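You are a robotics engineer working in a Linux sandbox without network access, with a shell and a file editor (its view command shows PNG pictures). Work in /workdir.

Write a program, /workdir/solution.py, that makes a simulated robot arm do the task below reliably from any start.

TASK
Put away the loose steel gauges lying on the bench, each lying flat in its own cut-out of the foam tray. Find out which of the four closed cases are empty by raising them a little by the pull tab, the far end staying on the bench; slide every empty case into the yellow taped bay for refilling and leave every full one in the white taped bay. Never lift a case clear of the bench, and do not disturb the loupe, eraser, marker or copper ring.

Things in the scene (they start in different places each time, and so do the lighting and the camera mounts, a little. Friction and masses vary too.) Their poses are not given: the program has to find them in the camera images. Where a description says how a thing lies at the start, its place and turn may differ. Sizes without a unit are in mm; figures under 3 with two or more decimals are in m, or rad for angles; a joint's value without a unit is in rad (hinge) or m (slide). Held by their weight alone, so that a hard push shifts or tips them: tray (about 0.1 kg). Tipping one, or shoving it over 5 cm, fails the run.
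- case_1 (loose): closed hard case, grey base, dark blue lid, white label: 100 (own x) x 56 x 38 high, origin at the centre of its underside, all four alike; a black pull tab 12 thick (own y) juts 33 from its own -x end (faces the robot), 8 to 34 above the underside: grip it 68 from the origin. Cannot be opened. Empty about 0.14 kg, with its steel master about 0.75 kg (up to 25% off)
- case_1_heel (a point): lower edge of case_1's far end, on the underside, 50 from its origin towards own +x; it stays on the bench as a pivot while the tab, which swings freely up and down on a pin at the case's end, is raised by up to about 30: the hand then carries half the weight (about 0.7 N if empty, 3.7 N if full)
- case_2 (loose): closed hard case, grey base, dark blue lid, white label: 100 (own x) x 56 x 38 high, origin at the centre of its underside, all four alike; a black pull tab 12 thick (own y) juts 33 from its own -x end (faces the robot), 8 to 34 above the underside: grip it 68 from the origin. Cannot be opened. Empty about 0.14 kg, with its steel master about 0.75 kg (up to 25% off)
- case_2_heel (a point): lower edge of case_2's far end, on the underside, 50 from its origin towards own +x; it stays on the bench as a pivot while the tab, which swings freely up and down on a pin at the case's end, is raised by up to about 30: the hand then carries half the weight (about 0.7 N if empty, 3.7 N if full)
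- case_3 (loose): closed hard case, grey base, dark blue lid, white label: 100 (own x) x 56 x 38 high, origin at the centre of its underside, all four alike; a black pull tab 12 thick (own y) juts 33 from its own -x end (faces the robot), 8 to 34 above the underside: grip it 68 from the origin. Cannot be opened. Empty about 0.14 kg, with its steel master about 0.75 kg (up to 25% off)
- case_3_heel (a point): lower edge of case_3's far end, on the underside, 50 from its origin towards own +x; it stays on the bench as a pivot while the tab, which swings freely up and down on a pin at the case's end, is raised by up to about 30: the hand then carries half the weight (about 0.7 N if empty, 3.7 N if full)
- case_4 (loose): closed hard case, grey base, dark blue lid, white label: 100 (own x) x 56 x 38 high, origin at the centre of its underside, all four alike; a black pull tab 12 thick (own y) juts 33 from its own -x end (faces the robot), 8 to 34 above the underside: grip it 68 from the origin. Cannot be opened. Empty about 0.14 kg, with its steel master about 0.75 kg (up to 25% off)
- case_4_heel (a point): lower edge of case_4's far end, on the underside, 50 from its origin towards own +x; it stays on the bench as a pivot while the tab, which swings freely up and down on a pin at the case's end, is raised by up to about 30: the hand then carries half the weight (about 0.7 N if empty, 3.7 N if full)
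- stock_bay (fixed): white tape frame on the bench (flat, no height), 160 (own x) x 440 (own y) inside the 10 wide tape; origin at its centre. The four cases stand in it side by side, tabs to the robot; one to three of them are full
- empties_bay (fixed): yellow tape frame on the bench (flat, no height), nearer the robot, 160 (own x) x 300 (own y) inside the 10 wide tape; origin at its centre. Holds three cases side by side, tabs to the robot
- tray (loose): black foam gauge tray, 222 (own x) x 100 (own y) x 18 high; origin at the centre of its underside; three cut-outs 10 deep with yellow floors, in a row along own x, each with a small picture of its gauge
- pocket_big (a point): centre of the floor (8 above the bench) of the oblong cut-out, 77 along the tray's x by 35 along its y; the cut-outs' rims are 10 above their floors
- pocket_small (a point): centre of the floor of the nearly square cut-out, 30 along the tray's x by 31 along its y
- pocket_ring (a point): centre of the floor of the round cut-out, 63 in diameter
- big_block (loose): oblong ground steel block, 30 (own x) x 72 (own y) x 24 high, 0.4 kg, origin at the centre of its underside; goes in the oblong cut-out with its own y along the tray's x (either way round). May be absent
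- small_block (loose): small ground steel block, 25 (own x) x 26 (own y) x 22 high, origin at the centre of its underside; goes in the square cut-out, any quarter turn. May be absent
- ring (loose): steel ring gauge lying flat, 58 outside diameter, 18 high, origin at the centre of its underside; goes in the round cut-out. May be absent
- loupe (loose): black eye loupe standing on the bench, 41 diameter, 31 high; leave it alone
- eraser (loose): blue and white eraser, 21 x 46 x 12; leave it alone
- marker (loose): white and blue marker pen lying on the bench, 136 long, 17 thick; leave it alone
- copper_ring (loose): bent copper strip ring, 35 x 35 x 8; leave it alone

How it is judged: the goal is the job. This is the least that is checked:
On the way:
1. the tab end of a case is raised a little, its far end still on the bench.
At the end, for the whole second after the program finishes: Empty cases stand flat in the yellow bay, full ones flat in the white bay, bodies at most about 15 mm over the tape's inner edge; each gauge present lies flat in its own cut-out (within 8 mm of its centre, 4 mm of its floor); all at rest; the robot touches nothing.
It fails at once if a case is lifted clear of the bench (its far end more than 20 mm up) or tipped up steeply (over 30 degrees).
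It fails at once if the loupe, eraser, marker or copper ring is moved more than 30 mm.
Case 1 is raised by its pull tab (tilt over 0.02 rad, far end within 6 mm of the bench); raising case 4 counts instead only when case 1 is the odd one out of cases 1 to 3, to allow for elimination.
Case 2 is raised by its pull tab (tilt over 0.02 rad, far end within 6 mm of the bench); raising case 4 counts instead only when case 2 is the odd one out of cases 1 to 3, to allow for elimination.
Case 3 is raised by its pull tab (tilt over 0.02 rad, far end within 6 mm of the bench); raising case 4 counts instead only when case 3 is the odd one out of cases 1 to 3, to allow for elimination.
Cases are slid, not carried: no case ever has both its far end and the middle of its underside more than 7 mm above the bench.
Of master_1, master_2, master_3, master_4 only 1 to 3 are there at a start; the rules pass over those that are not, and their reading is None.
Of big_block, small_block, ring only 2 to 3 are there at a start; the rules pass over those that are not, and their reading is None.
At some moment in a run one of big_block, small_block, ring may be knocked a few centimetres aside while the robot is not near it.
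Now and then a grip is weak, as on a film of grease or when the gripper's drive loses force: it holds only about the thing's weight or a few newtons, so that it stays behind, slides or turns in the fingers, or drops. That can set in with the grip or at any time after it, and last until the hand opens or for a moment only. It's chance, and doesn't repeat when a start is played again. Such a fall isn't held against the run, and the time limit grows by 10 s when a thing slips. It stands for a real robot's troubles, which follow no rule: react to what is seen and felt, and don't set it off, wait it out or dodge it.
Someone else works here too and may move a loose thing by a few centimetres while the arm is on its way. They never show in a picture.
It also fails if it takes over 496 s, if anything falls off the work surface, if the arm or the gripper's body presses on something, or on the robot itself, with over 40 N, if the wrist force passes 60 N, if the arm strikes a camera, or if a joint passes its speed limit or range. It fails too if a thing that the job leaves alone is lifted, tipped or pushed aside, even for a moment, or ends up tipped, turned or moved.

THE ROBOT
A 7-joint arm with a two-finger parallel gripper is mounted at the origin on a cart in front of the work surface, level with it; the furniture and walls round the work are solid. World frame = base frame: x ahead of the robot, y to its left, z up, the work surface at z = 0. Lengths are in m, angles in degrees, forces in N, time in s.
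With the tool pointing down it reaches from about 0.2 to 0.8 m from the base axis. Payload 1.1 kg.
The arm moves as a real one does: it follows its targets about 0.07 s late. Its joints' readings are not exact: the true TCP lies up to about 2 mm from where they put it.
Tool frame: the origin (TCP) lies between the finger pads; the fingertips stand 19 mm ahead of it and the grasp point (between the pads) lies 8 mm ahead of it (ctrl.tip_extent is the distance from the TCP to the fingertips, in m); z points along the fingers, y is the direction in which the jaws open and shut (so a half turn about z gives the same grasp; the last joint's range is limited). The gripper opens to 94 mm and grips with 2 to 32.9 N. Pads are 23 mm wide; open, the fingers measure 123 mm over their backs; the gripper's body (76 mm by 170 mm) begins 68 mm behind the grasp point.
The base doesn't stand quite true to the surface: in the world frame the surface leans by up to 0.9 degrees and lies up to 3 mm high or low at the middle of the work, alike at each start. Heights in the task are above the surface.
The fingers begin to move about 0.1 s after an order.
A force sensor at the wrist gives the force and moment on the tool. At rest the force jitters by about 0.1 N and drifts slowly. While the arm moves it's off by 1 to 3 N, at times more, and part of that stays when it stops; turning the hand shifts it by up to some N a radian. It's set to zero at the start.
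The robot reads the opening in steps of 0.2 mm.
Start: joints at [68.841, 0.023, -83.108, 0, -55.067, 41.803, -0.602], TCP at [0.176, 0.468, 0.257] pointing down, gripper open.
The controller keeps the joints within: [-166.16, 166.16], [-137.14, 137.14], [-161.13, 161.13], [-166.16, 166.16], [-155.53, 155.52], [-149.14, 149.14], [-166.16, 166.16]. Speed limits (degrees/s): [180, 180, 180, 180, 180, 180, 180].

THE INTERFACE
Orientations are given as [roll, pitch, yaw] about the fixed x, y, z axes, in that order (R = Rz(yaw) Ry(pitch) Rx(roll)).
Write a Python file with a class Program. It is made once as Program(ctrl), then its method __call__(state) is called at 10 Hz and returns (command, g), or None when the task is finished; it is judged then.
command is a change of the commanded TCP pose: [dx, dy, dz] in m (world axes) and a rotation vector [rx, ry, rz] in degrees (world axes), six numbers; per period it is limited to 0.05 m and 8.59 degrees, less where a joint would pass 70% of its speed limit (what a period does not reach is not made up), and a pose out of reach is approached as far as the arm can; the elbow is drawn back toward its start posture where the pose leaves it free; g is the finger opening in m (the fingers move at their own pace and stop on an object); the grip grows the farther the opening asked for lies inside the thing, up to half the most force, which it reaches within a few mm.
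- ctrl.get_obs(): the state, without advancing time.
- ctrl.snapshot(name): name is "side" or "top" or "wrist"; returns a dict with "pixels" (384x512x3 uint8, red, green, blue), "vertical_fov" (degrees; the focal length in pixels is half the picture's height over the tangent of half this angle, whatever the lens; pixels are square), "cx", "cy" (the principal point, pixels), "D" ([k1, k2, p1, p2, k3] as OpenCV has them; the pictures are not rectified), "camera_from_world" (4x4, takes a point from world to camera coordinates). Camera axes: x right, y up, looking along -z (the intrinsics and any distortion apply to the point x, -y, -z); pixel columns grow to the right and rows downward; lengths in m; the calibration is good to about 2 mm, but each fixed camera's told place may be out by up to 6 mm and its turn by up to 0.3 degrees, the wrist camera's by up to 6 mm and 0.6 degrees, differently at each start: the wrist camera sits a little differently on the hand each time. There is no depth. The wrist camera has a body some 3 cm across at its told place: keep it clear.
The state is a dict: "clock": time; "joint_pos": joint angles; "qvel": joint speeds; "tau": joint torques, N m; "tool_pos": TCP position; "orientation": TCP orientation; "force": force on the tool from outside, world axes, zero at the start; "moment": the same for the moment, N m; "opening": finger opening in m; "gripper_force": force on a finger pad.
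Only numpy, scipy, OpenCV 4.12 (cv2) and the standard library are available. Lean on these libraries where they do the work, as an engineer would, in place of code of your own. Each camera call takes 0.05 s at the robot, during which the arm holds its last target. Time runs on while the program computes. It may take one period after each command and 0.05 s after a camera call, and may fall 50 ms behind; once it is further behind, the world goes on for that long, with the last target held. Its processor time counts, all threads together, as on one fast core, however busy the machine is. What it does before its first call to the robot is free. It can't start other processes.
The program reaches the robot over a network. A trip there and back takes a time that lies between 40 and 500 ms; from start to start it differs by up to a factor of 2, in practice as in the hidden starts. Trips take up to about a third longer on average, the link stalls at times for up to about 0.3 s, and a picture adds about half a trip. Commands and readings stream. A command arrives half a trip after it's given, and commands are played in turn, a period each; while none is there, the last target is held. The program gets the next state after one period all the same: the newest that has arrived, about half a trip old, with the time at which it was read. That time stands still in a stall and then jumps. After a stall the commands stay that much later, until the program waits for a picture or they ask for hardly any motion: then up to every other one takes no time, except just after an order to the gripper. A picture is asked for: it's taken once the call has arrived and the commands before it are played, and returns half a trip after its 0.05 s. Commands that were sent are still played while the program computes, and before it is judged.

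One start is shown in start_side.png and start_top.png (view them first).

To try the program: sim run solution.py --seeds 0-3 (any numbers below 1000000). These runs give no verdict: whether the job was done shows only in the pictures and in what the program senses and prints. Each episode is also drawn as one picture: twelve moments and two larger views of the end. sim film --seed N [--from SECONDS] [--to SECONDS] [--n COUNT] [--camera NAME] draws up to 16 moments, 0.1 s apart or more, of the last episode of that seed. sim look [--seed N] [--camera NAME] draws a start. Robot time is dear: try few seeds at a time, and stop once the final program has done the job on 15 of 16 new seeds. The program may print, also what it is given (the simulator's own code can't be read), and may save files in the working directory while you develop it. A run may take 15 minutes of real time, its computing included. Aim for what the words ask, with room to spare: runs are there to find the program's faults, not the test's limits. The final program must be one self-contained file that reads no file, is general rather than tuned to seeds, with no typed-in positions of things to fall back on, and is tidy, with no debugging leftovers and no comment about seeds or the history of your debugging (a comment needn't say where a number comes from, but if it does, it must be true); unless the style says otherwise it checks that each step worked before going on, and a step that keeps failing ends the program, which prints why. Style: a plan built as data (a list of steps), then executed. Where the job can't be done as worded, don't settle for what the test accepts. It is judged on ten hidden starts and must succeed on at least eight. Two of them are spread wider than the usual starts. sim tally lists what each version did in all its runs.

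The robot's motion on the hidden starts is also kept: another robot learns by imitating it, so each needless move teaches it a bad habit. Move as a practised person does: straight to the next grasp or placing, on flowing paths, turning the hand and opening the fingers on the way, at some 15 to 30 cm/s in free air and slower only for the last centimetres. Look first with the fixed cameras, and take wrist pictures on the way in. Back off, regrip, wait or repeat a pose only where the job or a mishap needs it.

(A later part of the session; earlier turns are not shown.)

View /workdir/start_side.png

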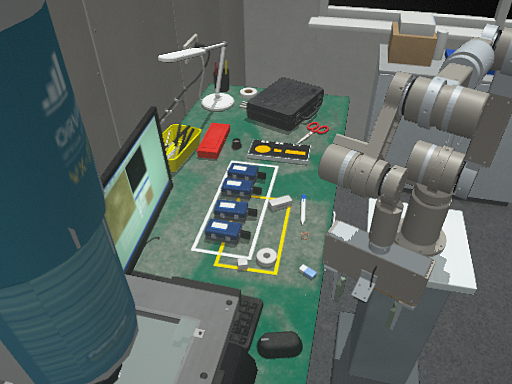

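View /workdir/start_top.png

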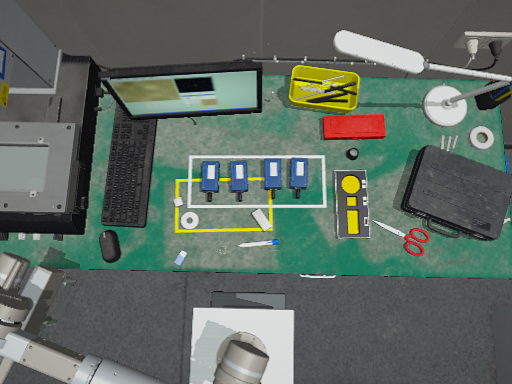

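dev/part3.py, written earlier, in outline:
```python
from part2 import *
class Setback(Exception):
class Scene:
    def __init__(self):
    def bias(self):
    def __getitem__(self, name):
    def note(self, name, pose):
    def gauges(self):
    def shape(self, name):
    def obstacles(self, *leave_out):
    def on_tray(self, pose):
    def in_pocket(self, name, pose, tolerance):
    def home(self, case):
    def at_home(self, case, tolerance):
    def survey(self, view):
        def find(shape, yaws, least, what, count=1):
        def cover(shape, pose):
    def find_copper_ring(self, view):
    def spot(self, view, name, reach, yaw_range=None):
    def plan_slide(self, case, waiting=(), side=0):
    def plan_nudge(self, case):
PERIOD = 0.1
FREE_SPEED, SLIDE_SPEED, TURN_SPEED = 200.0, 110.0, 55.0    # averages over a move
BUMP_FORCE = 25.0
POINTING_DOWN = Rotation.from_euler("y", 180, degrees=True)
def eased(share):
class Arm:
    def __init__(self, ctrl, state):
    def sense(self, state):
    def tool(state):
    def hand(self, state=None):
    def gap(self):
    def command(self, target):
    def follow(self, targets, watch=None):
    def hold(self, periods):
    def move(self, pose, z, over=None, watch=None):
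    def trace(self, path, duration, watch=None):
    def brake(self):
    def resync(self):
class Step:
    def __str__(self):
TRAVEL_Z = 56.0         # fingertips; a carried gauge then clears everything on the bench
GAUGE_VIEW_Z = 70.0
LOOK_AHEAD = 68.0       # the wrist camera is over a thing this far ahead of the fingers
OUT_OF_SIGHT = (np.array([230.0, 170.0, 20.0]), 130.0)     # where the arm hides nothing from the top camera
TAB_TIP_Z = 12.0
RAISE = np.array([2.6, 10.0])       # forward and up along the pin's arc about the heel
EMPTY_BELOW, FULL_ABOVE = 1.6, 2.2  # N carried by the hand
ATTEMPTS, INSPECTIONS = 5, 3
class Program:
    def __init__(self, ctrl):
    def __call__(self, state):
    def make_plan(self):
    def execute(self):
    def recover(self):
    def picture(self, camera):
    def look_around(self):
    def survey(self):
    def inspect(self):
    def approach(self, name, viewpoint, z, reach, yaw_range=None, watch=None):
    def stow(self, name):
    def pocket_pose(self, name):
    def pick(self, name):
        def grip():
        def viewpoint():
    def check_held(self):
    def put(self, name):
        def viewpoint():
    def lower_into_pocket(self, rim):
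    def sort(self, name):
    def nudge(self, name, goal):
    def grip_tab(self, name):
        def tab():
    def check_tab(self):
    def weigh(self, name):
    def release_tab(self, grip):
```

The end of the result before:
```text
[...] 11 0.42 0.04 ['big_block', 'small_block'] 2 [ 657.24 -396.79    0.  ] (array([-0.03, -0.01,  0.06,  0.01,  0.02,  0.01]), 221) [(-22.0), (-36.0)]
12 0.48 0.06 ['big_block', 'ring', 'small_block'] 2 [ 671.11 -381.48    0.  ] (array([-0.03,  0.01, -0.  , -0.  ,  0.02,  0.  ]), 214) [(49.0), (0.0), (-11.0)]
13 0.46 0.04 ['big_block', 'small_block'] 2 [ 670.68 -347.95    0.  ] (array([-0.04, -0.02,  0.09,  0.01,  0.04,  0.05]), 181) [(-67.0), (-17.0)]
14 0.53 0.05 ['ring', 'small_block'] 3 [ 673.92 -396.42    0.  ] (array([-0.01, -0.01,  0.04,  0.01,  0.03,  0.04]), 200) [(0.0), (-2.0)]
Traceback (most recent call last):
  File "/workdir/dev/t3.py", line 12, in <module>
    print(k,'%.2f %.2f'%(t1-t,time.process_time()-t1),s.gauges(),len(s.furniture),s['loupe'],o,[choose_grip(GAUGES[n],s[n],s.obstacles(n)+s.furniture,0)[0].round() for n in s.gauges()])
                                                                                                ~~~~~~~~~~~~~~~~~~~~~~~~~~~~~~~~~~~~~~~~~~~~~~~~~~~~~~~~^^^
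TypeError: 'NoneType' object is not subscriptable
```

```bash
cd /workdir/dev; python3 -c "
from part3 import *
import pickle,glob
d=pickle.load(open(sorted(glob.glob('../data/s1_*'))[15],'rb'));s=Scene();s.survey(View(d['top']));print(s.surveyed,[(f.min(0),f.max(0)) for f in s.furniture])
for n in s.gauges():print(n,choose_grip(GAUGES[n],s[n],s.obstacles(n),0))"
```

```text
{'white': array([602.09092762,  67.84956552,   1.36648703]), 'yellow': array([483.18971426,  -5.04084128,  -1.53454926]), 'case_1': array([616.75528246, 225.53935127,   1.55409682]), 'case_2': array([614.54576128, 110.92821245,  -1.0603254 ]), 'case_3': array([620.93562648,  23.02891042,   3.66060874]), 'case_4': array([622.1049087 , -77.92484614,  -2.4305075 ]), 'tray': array([ 514.0802356 , -249.81525782,  349.09671906]), 'marker': array([ 357.84256187, -143.54443709,  268.76531885]), 'eraser': array([312.58982686, 210.33827368, 130.33643804]), 'loupe': array([ 653.69843061, -371.62031336,    0.        ]), 'big_block': array([ 498.69930407, -121.23408371,   62.62785807]), 'ring': array([440.82839393, 123.18628713,   0.        ]), 'small_block': array([ 564.16783802, -303.21411185,   61.35217359])} [(array([ 712., -466.]), array([ 780., -254.])), (array([404., 318.]), array([780., 370.]))]
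big_block (np.float64(-27.37214192998772), 30, 48)
ring (np.float64(0.0), 58, 76)
small_block None
```

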